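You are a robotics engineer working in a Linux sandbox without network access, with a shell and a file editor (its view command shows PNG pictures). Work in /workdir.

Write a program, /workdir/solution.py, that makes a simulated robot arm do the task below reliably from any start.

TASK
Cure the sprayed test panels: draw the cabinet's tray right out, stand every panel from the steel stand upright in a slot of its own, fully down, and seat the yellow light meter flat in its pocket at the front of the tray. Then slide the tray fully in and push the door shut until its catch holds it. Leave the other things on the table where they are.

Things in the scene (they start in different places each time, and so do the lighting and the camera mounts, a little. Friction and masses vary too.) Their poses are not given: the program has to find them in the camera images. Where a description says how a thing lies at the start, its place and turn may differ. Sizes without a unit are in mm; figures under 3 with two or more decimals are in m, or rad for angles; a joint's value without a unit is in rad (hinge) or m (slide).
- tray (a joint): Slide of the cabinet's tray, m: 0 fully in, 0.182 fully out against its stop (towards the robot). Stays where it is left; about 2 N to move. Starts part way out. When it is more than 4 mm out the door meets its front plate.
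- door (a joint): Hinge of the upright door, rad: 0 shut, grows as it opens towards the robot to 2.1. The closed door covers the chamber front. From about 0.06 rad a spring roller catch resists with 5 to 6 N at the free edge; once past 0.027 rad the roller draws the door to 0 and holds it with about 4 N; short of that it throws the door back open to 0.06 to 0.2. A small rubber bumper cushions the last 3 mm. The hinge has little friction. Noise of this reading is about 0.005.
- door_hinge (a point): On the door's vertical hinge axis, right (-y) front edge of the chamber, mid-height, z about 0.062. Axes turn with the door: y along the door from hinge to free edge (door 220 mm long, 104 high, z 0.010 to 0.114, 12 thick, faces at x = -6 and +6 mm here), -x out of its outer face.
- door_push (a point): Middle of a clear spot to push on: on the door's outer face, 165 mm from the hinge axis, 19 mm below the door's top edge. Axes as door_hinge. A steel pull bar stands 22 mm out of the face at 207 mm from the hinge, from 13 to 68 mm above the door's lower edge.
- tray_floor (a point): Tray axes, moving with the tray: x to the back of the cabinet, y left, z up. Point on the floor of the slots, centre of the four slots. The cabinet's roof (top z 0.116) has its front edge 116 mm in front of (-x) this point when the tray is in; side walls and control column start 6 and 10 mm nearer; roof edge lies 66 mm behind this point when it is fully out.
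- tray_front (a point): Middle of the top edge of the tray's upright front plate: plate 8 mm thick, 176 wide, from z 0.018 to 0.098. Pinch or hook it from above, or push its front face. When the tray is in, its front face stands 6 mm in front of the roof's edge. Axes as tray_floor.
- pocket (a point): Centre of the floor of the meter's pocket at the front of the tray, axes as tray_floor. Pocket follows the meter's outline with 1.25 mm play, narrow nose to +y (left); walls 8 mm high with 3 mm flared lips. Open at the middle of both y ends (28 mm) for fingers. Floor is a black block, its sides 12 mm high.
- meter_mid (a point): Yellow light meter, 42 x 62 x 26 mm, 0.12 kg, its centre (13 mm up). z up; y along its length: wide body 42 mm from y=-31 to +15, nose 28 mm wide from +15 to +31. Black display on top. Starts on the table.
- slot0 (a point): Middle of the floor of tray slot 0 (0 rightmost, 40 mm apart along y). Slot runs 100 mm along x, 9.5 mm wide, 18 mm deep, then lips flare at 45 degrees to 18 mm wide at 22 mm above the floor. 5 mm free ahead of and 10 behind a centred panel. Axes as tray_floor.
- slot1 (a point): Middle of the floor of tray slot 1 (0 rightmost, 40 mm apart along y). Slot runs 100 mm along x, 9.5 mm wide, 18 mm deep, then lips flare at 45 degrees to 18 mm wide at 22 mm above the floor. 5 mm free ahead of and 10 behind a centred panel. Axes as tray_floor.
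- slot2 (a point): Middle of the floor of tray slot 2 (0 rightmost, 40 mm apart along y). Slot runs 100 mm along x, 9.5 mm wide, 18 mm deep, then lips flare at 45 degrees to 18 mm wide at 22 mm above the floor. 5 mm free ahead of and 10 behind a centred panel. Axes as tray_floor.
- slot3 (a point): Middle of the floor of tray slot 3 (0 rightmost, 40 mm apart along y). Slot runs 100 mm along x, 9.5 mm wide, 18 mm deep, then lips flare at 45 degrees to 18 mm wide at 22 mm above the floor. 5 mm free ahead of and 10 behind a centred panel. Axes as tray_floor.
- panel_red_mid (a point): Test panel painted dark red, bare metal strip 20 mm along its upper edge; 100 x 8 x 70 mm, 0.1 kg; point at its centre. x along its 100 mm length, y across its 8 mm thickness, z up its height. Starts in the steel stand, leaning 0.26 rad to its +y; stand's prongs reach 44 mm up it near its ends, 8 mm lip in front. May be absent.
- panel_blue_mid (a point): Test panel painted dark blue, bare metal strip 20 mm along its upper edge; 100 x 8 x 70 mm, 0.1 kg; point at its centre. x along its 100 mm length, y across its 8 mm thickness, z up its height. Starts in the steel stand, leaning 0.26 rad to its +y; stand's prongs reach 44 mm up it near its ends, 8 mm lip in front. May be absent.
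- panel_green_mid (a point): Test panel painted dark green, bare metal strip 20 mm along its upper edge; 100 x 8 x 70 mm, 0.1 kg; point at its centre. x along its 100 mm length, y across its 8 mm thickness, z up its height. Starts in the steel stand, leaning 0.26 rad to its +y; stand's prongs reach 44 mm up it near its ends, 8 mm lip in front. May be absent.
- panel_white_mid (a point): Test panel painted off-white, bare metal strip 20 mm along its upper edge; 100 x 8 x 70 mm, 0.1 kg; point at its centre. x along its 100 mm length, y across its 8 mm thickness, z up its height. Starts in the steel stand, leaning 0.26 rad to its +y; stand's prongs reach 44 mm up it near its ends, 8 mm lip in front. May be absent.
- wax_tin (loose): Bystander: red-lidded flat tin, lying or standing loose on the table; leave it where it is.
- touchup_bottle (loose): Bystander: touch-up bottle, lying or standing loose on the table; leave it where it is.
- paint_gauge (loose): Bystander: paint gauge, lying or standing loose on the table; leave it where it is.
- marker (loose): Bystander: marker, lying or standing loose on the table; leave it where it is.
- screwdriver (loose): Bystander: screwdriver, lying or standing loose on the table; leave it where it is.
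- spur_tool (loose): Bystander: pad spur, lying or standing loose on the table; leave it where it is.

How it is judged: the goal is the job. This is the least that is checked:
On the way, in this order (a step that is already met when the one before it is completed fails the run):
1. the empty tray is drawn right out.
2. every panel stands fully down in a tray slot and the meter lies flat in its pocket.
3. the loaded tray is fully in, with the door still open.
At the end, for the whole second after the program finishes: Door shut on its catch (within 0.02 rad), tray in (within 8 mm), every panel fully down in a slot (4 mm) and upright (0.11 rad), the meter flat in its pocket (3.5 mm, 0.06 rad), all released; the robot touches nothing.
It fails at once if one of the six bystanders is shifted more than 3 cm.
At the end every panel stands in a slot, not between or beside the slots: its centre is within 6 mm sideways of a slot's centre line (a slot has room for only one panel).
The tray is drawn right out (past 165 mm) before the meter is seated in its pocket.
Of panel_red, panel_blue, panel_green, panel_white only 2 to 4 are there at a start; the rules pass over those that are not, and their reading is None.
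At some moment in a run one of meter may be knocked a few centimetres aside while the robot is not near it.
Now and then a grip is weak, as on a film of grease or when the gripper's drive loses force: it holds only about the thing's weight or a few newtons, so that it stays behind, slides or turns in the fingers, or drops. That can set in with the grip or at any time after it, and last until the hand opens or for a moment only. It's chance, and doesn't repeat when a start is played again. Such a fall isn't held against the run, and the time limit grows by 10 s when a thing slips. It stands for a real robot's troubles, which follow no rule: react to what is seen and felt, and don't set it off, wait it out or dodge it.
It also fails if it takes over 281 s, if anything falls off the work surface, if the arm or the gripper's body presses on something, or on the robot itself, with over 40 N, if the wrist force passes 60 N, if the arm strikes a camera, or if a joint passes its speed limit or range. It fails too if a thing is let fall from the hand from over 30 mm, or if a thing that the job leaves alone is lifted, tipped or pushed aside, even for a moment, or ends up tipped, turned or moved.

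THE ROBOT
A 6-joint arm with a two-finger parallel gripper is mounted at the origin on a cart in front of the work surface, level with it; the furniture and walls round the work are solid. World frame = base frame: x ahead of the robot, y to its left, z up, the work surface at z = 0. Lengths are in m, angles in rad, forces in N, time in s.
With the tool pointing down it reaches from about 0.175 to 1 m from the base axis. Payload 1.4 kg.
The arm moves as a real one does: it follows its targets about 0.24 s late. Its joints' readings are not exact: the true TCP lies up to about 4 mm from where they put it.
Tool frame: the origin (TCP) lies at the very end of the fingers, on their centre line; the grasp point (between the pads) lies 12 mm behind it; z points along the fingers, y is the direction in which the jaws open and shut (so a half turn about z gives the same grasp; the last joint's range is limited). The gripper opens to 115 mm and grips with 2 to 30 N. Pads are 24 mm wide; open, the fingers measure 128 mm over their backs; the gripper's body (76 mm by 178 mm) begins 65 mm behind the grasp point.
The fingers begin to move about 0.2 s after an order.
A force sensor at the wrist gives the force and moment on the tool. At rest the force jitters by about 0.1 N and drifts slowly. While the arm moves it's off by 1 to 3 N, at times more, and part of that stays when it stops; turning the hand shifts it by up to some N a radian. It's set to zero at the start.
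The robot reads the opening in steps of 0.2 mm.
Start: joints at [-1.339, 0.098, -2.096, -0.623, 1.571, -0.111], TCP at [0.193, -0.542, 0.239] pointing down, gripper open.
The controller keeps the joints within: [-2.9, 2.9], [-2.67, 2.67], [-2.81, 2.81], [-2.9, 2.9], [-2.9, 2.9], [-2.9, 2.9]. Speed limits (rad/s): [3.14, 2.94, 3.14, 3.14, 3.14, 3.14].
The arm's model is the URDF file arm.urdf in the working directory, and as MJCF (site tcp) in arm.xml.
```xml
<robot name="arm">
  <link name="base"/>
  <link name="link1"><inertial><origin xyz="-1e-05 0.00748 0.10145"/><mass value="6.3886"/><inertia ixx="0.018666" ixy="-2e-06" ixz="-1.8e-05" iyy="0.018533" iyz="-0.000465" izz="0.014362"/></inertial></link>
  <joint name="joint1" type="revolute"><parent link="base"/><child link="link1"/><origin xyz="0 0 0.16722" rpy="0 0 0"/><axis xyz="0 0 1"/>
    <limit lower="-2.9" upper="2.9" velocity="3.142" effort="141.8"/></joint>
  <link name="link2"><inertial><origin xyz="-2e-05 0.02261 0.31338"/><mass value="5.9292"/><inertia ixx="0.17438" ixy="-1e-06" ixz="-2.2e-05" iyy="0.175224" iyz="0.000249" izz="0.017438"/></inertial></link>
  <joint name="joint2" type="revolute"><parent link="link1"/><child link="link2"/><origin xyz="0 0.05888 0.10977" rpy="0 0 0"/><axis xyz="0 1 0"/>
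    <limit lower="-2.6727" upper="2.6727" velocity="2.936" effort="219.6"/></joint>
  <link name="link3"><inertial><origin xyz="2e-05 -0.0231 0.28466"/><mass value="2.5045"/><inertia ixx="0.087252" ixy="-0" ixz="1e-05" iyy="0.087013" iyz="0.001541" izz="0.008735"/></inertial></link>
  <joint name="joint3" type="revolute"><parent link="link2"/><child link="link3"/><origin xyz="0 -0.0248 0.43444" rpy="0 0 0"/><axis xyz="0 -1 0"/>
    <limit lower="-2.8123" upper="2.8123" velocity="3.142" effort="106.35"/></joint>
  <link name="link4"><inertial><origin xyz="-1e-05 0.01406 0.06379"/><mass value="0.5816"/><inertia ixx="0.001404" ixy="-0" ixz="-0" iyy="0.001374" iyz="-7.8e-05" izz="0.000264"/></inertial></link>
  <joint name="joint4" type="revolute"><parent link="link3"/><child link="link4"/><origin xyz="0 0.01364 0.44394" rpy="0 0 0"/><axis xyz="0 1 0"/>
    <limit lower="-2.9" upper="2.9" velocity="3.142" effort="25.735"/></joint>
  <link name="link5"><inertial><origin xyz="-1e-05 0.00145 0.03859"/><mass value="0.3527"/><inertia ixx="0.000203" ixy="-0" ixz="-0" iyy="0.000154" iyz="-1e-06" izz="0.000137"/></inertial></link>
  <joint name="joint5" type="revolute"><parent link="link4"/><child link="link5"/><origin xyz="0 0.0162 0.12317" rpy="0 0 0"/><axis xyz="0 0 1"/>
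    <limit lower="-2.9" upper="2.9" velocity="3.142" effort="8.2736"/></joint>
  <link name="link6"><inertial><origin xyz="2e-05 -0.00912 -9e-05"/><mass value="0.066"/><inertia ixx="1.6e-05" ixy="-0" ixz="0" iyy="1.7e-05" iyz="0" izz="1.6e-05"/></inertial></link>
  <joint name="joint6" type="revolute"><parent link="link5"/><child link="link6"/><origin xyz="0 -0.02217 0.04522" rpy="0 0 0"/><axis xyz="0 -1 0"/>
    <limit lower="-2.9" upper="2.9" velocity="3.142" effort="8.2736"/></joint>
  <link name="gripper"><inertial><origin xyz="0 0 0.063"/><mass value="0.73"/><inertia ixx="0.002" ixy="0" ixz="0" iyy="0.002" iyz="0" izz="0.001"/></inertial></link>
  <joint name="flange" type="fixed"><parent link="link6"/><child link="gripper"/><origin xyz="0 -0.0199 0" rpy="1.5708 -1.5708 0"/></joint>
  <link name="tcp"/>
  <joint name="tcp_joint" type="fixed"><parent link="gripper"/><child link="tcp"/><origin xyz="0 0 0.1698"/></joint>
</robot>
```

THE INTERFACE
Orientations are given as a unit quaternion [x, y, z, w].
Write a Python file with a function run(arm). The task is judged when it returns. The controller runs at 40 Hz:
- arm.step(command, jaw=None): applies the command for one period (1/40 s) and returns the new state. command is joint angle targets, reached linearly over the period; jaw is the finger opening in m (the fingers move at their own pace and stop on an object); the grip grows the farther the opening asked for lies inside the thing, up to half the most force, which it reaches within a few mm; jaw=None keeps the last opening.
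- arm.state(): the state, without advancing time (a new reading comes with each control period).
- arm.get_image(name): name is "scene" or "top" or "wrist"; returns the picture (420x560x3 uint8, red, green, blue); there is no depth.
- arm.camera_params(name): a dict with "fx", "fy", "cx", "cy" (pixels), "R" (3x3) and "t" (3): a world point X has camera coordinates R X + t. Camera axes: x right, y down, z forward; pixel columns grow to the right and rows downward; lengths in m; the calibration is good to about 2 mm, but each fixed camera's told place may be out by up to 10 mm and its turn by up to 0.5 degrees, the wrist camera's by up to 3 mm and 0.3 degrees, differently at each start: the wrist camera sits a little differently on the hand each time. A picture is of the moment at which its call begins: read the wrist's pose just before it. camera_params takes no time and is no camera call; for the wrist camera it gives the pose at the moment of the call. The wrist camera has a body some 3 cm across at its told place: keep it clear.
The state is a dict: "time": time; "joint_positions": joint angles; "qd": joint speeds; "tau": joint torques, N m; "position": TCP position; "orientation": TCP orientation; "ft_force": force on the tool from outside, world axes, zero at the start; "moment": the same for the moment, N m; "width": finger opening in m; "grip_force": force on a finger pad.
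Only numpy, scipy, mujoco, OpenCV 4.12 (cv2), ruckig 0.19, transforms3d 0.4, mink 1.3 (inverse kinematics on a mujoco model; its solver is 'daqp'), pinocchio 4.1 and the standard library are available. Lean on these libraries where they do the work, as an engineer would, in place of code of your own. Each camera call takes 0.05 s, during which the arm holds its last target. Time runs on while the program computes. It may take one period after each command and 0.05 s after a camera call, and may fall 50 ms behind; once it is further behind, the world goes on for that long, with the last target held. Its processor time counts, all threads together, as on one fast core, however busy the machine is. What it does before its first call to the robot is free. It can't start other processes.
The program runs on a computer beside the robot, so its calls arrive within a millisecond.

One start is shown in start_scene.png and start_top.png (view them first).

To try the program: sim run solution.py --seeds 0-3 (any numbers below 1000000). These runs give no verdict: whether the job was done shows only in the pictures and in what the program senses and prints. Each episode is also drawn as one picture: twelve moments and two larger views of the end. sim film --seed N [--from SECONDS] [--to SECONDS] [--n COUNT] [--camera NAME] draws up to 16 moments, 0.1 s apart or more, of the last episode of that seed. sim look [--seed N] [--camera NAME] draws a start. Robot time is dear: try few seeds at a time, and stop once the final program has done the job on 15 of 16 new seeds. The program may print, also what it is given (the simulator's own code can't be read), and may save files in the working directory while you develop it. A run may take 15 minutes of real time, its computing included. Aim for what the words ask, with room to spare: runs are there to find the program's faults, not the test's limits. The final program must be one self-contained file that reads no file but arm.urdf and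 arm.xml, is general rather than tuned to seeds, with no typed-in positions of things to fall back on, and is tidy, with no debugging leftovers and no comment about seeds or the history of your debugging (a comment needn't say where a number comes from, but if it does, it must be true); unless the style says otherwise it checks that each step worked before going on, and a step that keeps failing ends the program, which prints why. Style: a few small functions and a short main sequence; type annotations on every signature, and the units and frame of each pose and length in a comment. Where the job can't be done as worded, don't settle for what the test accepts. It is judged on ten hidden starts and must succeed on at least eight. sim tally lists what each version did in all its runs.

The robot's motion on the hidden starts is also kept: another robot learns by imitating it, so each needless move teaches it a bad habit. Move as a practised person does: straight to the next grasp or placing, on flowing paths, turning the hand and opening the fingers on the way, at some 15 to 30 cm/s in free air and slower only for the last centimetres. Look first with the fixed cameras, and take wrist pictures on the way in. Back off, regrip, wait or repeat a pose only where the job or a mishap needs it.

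```bash
cd /workdir; ls -la; cat arm.xml; sim --help; nproc
```

View /workdir/start_scene.png

View /workdir/start_top.png

```text
total 576
drwxr-xr-x  3 agent agent   4096 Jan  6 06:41 .
drwxr-xr-x 23 root  root    4096 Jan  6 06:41 ..
-rw-r--r--  1 agent agent   3050 Jan  1  1970 arm.urdf
-rw-r--r--  1 agent agent   2087 Jan  1  1970 arm.xml
drwxr-xr-x  2 agent agent   4096 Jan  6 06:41 pics
-rw-r--r--  1 agent agent 275474 Jan  1  1970 start_scene.png
-rw-r--r--  1 agent agent 289624 Jan  1  1970 start_top.png
<mujoco model="arm">
  <compiler angle="radian" eulerseq="XYZ"/>
  <worldbody>
    <body name="link1" pos="0 0 0.16722" euler="0 0 0">
      <joint name="joint1" axis="0 0 1" range="-2.9 2.9" armature="4.1"/>
      <inertial pos="-1e-05 0.00748 0.10145" mass="6.3886" fullinertia="0.018666 0.018533 0.014362 -2e-06 -1.8e-05 -0.000465"/>
      <body name="link2" pos="0 0.05888 0.10977" euler="0 0 0">
        <joint name="joint2" axis="0 1 0" range="-2.6727 2.6727" armature="10.9"/>
        <inertial pos="-2e-05 0.02261 0.31338" mass="5.9292" fullinertia="0.17438 0.175224 0.017438 -1e-06 -2.2e-05 0.000249"/>
        <body name="link3" pos="0 -0.0248 0.43444" euler="0 0 0">
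          <joint name="joint3" axis="0 -1 0" range="-2.8123 2.8123" armature="3.72"/>
          <inertial pos="2e-05 -0.0231 0.28466" mass="2.5045" fullinertia="0.087252 0.087013 0.008735 -0 1e-05 0.001541"/>
          <body name="link4" pos="0 0.01364 0.44394" euler="0 0 0">
            <joint name="joint4" axis="0 1 0" range="-2.9 2.9" armature="0.237"/>
            <inertial pos="-1e-05 0.01406 0.06379" mass="0.5816" fullinertia="0.001404 0.001374 0.000264 -0 -0 -7.8e-05"/>
            <body name="link5" pos="0 0.0162 0.12317" euler="0 0 0">
              <joint name="joint5" axis="0 0 1" range="-2.9 2.9" armature="0.0234"/>
              <inertial pos="-1e-05 0.00145 0.03859" mass="0.3527" fullinertia="0.000203 0.000154 0.000137 -0 -0 -1e-06"/>
              <body name="link6" pos="0 -0.02217 0.04522" euler="0 0 0">
                <joint name="joint6" axis="0 -1 0" range="-2.9 2.9" armature="0.0195"/>
                <inertial pos="2e-05 -0.00912 -9e-05" mass="0.066" fullinertia="1.6e-05 1.7e-05 1.6e-05 -0 0 0"/>
                <body name="gripper" pos="0 -0.0199 0" euler="1.5708 -1.5708 0">
                  <inertial pos="0 0 0.063" mass="0.73" diaginertia="0.002 0.002 0.001"/>
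                  <site name="tcp" pos="0 0 0.1698"/>
                </body>
              </body>
            </body>
          </body>
        </body>
      </body>
    </body>
  </worldbody>
</mujoco>usage: sim [-h] {run,look,film,tally} ...

positional arguments:
  {run,look,film,tally}

options:
  -h, --help            show this help message and exit
4
```

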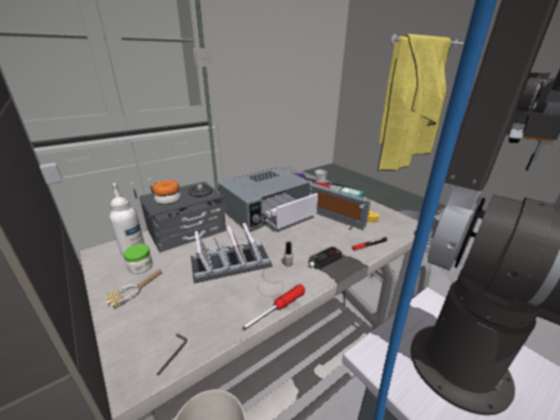

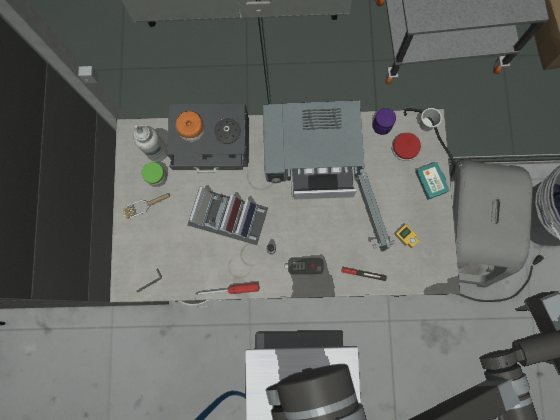

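```bash
cd /workdir; for c in run look film tally; do sim $c --help; done; ls pics; for s in 0 1 2 3 4 5; do sim look --seed $s --camera top; done; python -c "import cv2,mujoco,ruckig;print(mujoco.__version__)"; python --version; pip list 2>/dev/null
```

```text
usage: sim run [-h] [--seeds SEEDS] [--film] program

positional arguments:
  program

options:
  -h, --help     show this help message and exit
  --seeds SEEDS
  --film
usage: sim look [-h] [--seed SEED] [--camera CAMERA]

options:
  -h, --help       show this help message and exit
  --seed SEED
  --camera CAMERA
usage: sim film [-h] [--seed SEED] [--from START] [--to STOP] [--n N]
                [--camera CAMERA]

options:
  -h, --help       show this help message and exit
  --seed SEED
  --from START
  --to STOP
  --n N
  --camera CAMERA
usage: sim tally [-h] [program]

positional arguments:
  program

options:
  -h, --help  show this help message and exit
picture: /workdir/pics/look_1.png
picture: /workdir/pics/look_2.png
picture: /workdir/pics/look_3.png
picture: /workdir/pics/look_4.png
picture: /workdir/pics/look_5.png
picture: /workdir/pics/look_6.png
3.10.0
Python 3.13.15
```

```bash
cd /workdir; python -c "
import cv2,numpy as np
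ims=[cv2.imread(f'pics/look_{i}.png') for i in range(1,7)]
print(ims[0].shape)
cv2.imwrite('m.png',np.vstack([np.hstack(ims[:3]),np.hstack(ims[3:])]))"
```

View /workdir/m.png

```text
(420, 560, 3)
```

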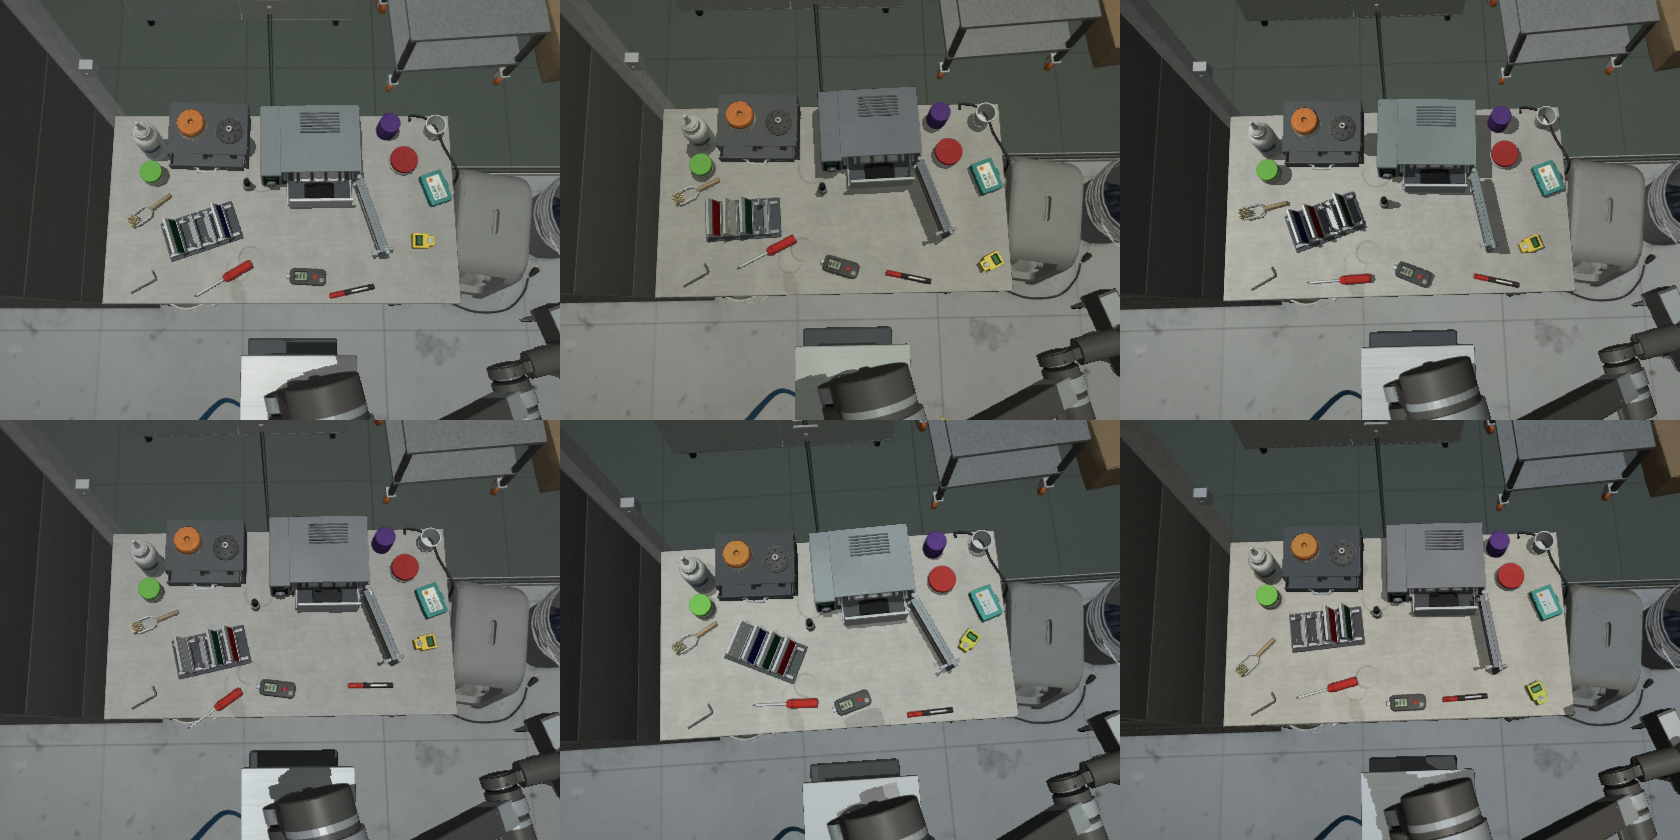

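```bash
cd /workdir; mkdir -p d; cat > e0.py <<'E'
import numpy as np, cv2, pickle, time
def run(arm):
    s=arm.state(); print(s)
    out={}
    for n in ['scene','top','wrist']:
        p=arm.camera_params(n); im=arm.get_image(n); out[n]=(p,im)
        R=np.array(p['R']);t=np.array(p['t'])
        print(n,{k:p[k] for k in p if k not in 'Rt'},R.round(3),-R.T@t)
    out['s']=s
    pickle.dump(out,open('d/e0.pkl','wb'))
    cv2.imwrite('d/w0.png',out['wrist'][1][...,::-1])
E
sim run e0.py --seeds 0
```

```text
seed 0: ran (1.45 s)
  peaks (forces smoothed over 0.04 s; joint_speed as a share of its limit): {'wrist_N': 0.03, 'joint_speed': 0.0}
  printed:
    {'time': 0.0, 'joint_positions': array([-1.33940124,  0.09792   , -2.09572476, -0.62241564,  1.57080173,
           -0.11140315]), 'qd': array([ 0.00038954, -0.00033793, -0.00129973, -0.00137505, -0.00069209,
           -0.00051536]), 'tau': array([ 3.15767221e-03, -2.10776601e+01,  1.52170875e+01, -2.28215661e+00,
           -4.30928282e-03,  2.51734561e-03]), 'position': array([ 0.19324788, -0.5414604 ,  0.23843315]), 'orientation': array([ 8.17350528e-01, -5.76140667e-01, -1.60119850e-04, -1.45585645e-04]), 'ft_force': array([0., 0., 0.]), 'moment': array([-4.88220522e-05, -6.86941872e-04,  4.15538282e-04]), 'grip_force': 0.0, 'width': 0.115107}
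    scene {'fx': 283.58633927432044, 'fy': 283.58633927432044, 'cx': 278.00838188649215, 'cy': 208.8500027793529} [[-0.641 -0.767 -0.025]
     [-0.376  0.342 -0.861]
     [ 0.669 -0.543 -0.508]] [-0.04606091  0.46918891  0.50503953]
    top {'fx': 516.8587398960083, 'fy': 516.8587398960083, 'cx': 279.6480051746972, 'cy': 209.62652597934184} [[-0.007 -1.     0.001]
     [-0.98   0.007 -0.201]
     [ 0.201 -0.002 -0.98 ]] [0.2608945  0.05416184 1.4764904 ]
    wrist {'fx': 429.7191968362649, 'fy': 429.7191968362649, 'cx': 275.04148087658405, 'cy': 209.49541678798556} [[-0.942 -0.336 -0.001]
     [-0.325  0.91   0.257]
     [-0.086  0.243 -0.966]] [ 0.20968438 -0.60865058  0.38885399]
1 run
```

View /workdir/d/w0.png

```bash
cd /workdir; ls pics; python -c "
import pickle,numpy as np,cv2
from scipy.spatial.transform import Rotation as Ro
o=pickle.load(open('d/e0.pkl','rb'))
s=o['s'];Rt=Ro.from_quat(s['orientation']).as_matrix();p=o['wrist'][0]
R=np.array(p['R']);c=-R.T@p['t']
print(Rt.round(3));print(Rt.T@(c-s['position']));print((Rt.T@R.T).round(3))
p,im=o['top']
R=np.array(p['R']);c=-R.T@p['t']
def bp(u,v,z):
  d=R.T@[(u-p['cx'])/p['fx'],(v-p['cy'])/p['fy'],1];return c+d*(z-c[2])/d[2]
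for u,v,z in [(103,303,0),(460,303,0),(449,116,0),(116,116,0),(423,240,.02),(203,230,.03),(320,205,.098),(383,255,.11),(358,180,.11),(261,106,.116),(360,106,.116),(248,184,.05),(308,277,.02)]: print(u,v,bp(u,v,z).round(3))
cv2.imwrite('m.png',cv2.resize(im[90:310,100:470,::-1],None,fx=4,fy=4,interpolation=cv2.INTER_CUBIC))
"
```

View /workdir/m.png

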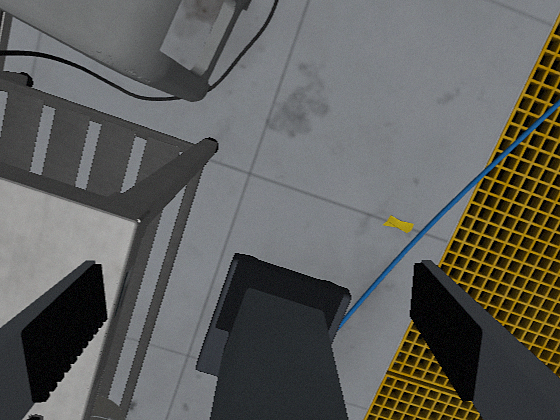

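```text
look_1.png
look_2.png
look_3.png
look_4.png
look_5.png
look_6.png
[[ 0.336 -0.942 -0.   ]
 [-0.942 -0.336  0.   ]
 [-0.    -0.    -1.   ]]
[ 0.06874099  0.00709598 -0.15045075]
[[-0.    -0.966 -0.257]
 [ 1.    -0.    -0.001]
 [ 0.001 -0.257  0.966]]
103 303 [0.299 0.55  0.   ]
460 303 [ 0.292 -0.454  0.   ]
449 116 [ 0.85  -0.464  0.   ]
116 116 [0.857 0.545 0.   ]
423 240 [ 0.469 -0.356  0.02 ]
203 230 [0.5   0.269 0.03 ]
320 205 [ 0.556 -0.059  0.098]
383 255 [ 0.417 -0.222  0.11 ]
358 180 [ 0.622 -0.163  0.11 ]
261 106 [0.837 0.102 0.116]
360 106 [ 0.835 -0.176  0.116]
248 184 [0.629 0.141 0.05 ]
308 277 [ 0.366 -0.027  0.02 ]
```

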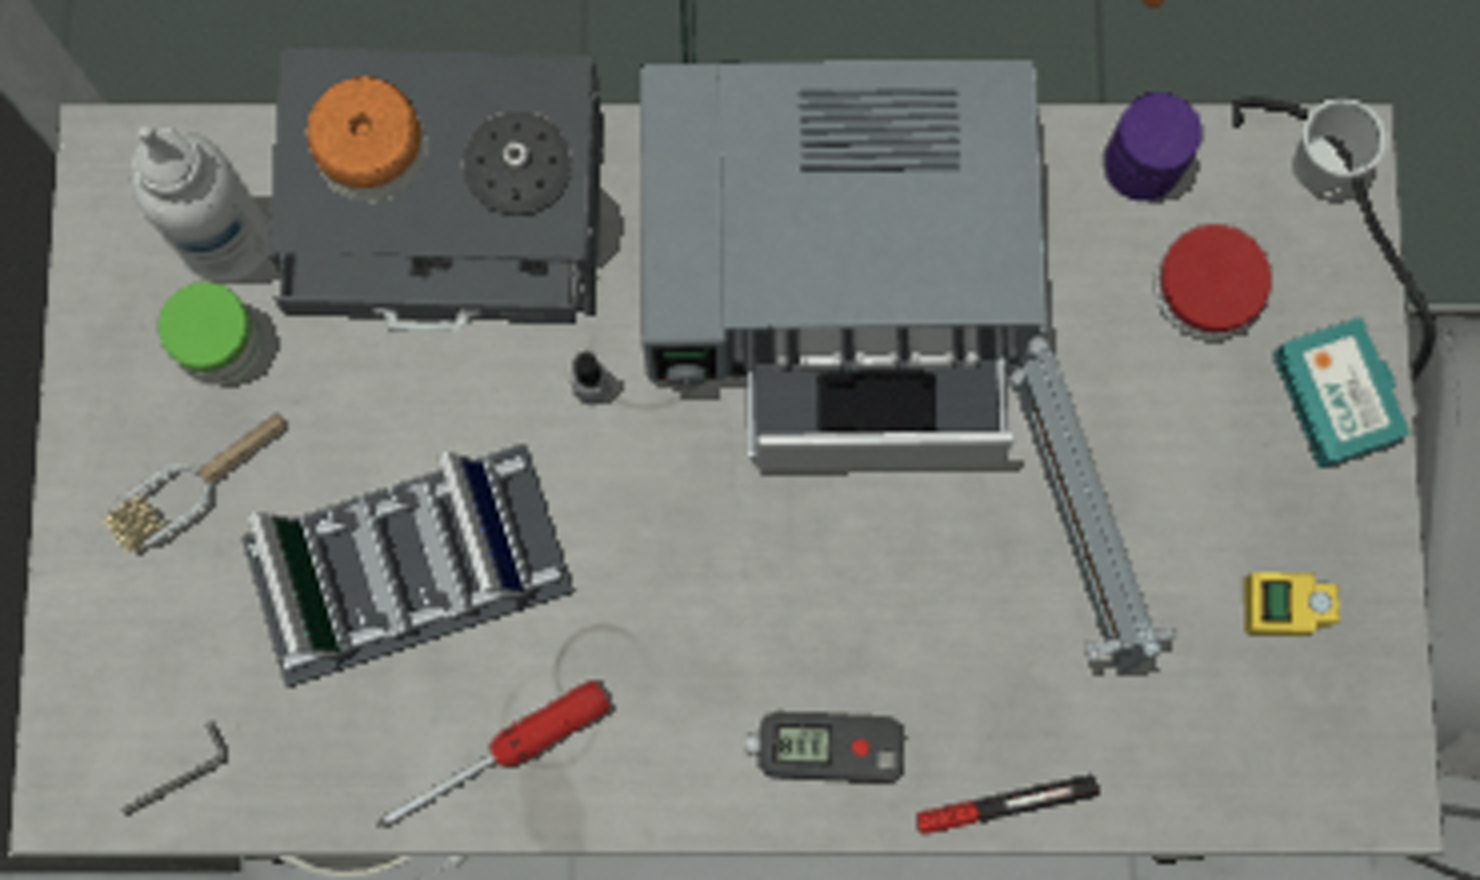

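```bash
cd /workdir; cat > mo.py <<'E'
import numpy as np, cv2, pickle, mujoco
from scipy.spatial.transform import Rotation as Ro
DT=1/40
def rot(p): return Ro.from_euler('ZXY',p[3:6]).as_matrix()@np.diag([1.,-1,-1])
class H:
    def __init__(s,arm):
        s.arm=arm; s.m=mujoco.MjModel.from_xml_path('arm.xml'); s.d=mujoco.MjData(s.m)
        s.s=arm.state(); s.q=np.array(s.s['joint_positions'])
        R=Ro.from_quat(s.s['orientation']).as_matrix()@np.diag([1.,-1,-1])
        s.goal=np.r_[s.s['position'],Ro.from_matrix(R).as_euler('ZXY')]; s.mv=[]; s.jaw=None; s.log=[]; s.pics=[]
    def ik(s,p):
        R=rot(p);J=np.zeros((6,6))
        for _ in range(3):
            s.d.qpos[:]=s.q; mujoco.mj_kinematics(s.m,s.d); mujoco.mj_comPos(s.m,s.d); mujoco.mj_jacSite(s.m,s.d,J[:3],J[3:],0)
            e=np.r_[p[:3]-s.d.site_xpos[0],Ro.from_matrix(R@s.d.site_xmat[0].reshape(3,3).T).as_rotvec()]
            s.q=s.q+np.linalg.solve(J,e)
        return s.q
    def tick(s):
        p=s.goal.copy()
        for m in s.mv:
            m[2]+=DT;u=min(1,m[2]/m[1]);p-=m[0]*(1-u**3*(10-15*u+6*u*u))
        s.mv=[m for m in s.mv if m[2]<m[1]]
        s.s=s.arm.step(s.ik(p),s.jaw); s.log.append((p,s.q.copy(),s.jaw,s.s))
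    def go(s,p,v=.2,frac=1,T=None):
        p=np.r_[p,np.zeros(6-len(p))];d=p-s.goal
        T=T or max(.4,np.linalg.norm(d[:3])/v,np.abs(d[3:]).max()/1.)
        s.mv.append([d,T,0]);s.goal=p
        for _ in range(int(np.ceil(T*frac/DT))): s.tick()
    def wait(s,T):
        for _ in range(int(T/DT)): s.tick()
    def pic(s,n='wrist'):
        st=s.arm.state();p=s.arm.camera_params(n);im=s.arm.get_image(n);s.pics.append((n,p,im,st))
    def save(s,f): pickle.dump((s.pics,s.log),open(f,'wb'))
E
cat > e1b.py <<'E'
def run(arm):
    h=H(arm);h.pic('top');h.pic('scene');h.pic()
    def at(p,**k): h.go(p,**k);h.wait(.5);h.pic()
    at([.47,-.35,.16,0])
    at([.47,-.35,.13,-.8])
    h.go([.5,-.2,.22,-1.57],frac=.6);h.pic()
    h.jaw=.035
    at([.556,-.059,.2,-1.57])
    at([.556,-.059,.13,-1.57])
    h.pic('scene')
    h.save('d/e1.pkl')
    at([.556,-.059,.085,-1.57],v=.06)
    h.jaw=.007;h.wait(1);print(h.s);h.pic()
    h.go([.50,-.059,.085,-1.57],v=.1)
    for i in range(200):
        h.goal[0]-=.0004;h.tick()
        if h.s['ft_force'][0]>8:break
    h.wait(.5);print(h.s);h.jaw=.035;h.wait(.6);h.pic()
    x=h.goal[0]
    at([x,-.059,.16,-1.57])
    at([x+.08,-.059,.2,0]);h.pic('top');h.pic('scene')
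    at([x+.118,-.059,.14,0])
    at([x+.04,-.059,.14,0])
    at([.5,.27,.2,.33]);h.pic('top');h.pic('scene')
    at([.5,.29,.13,.33,-.26])
    at([.5,.25,.13,.33,0])
    h.save('d/e1.pkl')
E
cat mo.py e1b.py > e1.py; sim run e1.py --seeds 0
cat > show.py <<'E'
import pickle,sys,cv2,numpy as np
pics,log=pickle.load(open(sys.argv[1],'rb'))[:2]
idx=[int(a) for a in sys.argv[2].split(',')] if len(sys.argv)>2 else range(len(pics))
sc=float(sys.argv[3]) if len(sys.argv)>3 else 1
nc=int(sys.argv[4]) if len(sys.argv)>4 else 3
ims=[]
for i in idx:
    im=cv2.resize(pics[i][2][...,::-1].copy(),None,fx=sc,fy=sc,interpolation=cv2.INTER_CUBIC);cv2.putText(im,f"{i} t={pics[i][3]['time']:.1f}",(5,20),0,.6,(0,255,255),2);ims.append(im)
nc=min(nc,len(ims))
while len(ims)%nc: ims.append(ims[0]*0)
cv2.imwrite('m.png',np.vstack([np.hstack(ims[i:i+nc]) for i in range(0,len(ims),nc)]))
E
python show.py d/e1.pkl 3,4,5,6,7,9,10,11,12,13,16,17,18,21,22
```

View /workdir/m.png

```text
seed 0: ran (24.23 s, 0.11 s of it while the program computed)
  peaks (forces smoothed over 0.04 s; joint_speed as a share of its limit): {'wrist_N': 37.64, 'joint_speed': 0.55}
  printed:
    {'time': 9.025, 'joint_positions': array([-0.22023981,  0.38345745, -2.22787818, -1.04105865,  1.57046538,
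            1.34951675]), 'qd': array([ 0.00065925, -0.000462  , -0.00010789,  0.00067866, -0.00073116,
            0.00040163]), 'tau': array([  0.86515228, -18.32048081,   7.39136444,  -1.40400603,
             0.28176093,   0.09726241]), 'position': array([ 0.55609089, -0.05906241,  0.08512013]), 'orientation': array([ 7.07474235e-01, -7.06739069e-01,  3.07916843e-04,  8.32235036e-07]), 'ft_force': array([ 0.11226632, -0.74296637,  2.73946809]), 'moment': array([-0.15605692, -0.02251769,  0.22380993]), 'grip_force': 14.986525475978851, 'width': 0.008052}
    {'time': 12.9, 'joint_positions': array([-0.26794791,  0.23536264, -2.46990911, -1.14011065,  1.57395556,
            1.30200495]), 'qd': array([-0.00021817,  0.00015085, -0.00082822, -0.0022888 , -0.00144008,
           -0.00050817]), 'tau': array([ -0.54445891, -24.87217178,  -3.21495804,  -0.1753686 ,
            -0.55558885,   0.03528308]), 'position': array([ 0.45924242, -0.05910564,  0.08618733]), 'orientation': array([ 0.70740439, -0.70680167,  0.00166852, -0.00276588]), 'ft_force': array([ 30.38684824,  -5.1981918 , -22.08024003]), 'moment': array([-0.89283526, -5.38559747,  0.15877007]), 'grip_force': 14.946858286857605, 'width': 0.008235}
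seed 0 drawn, picture: /workdir/pics/film_2_0.png
1 run
```

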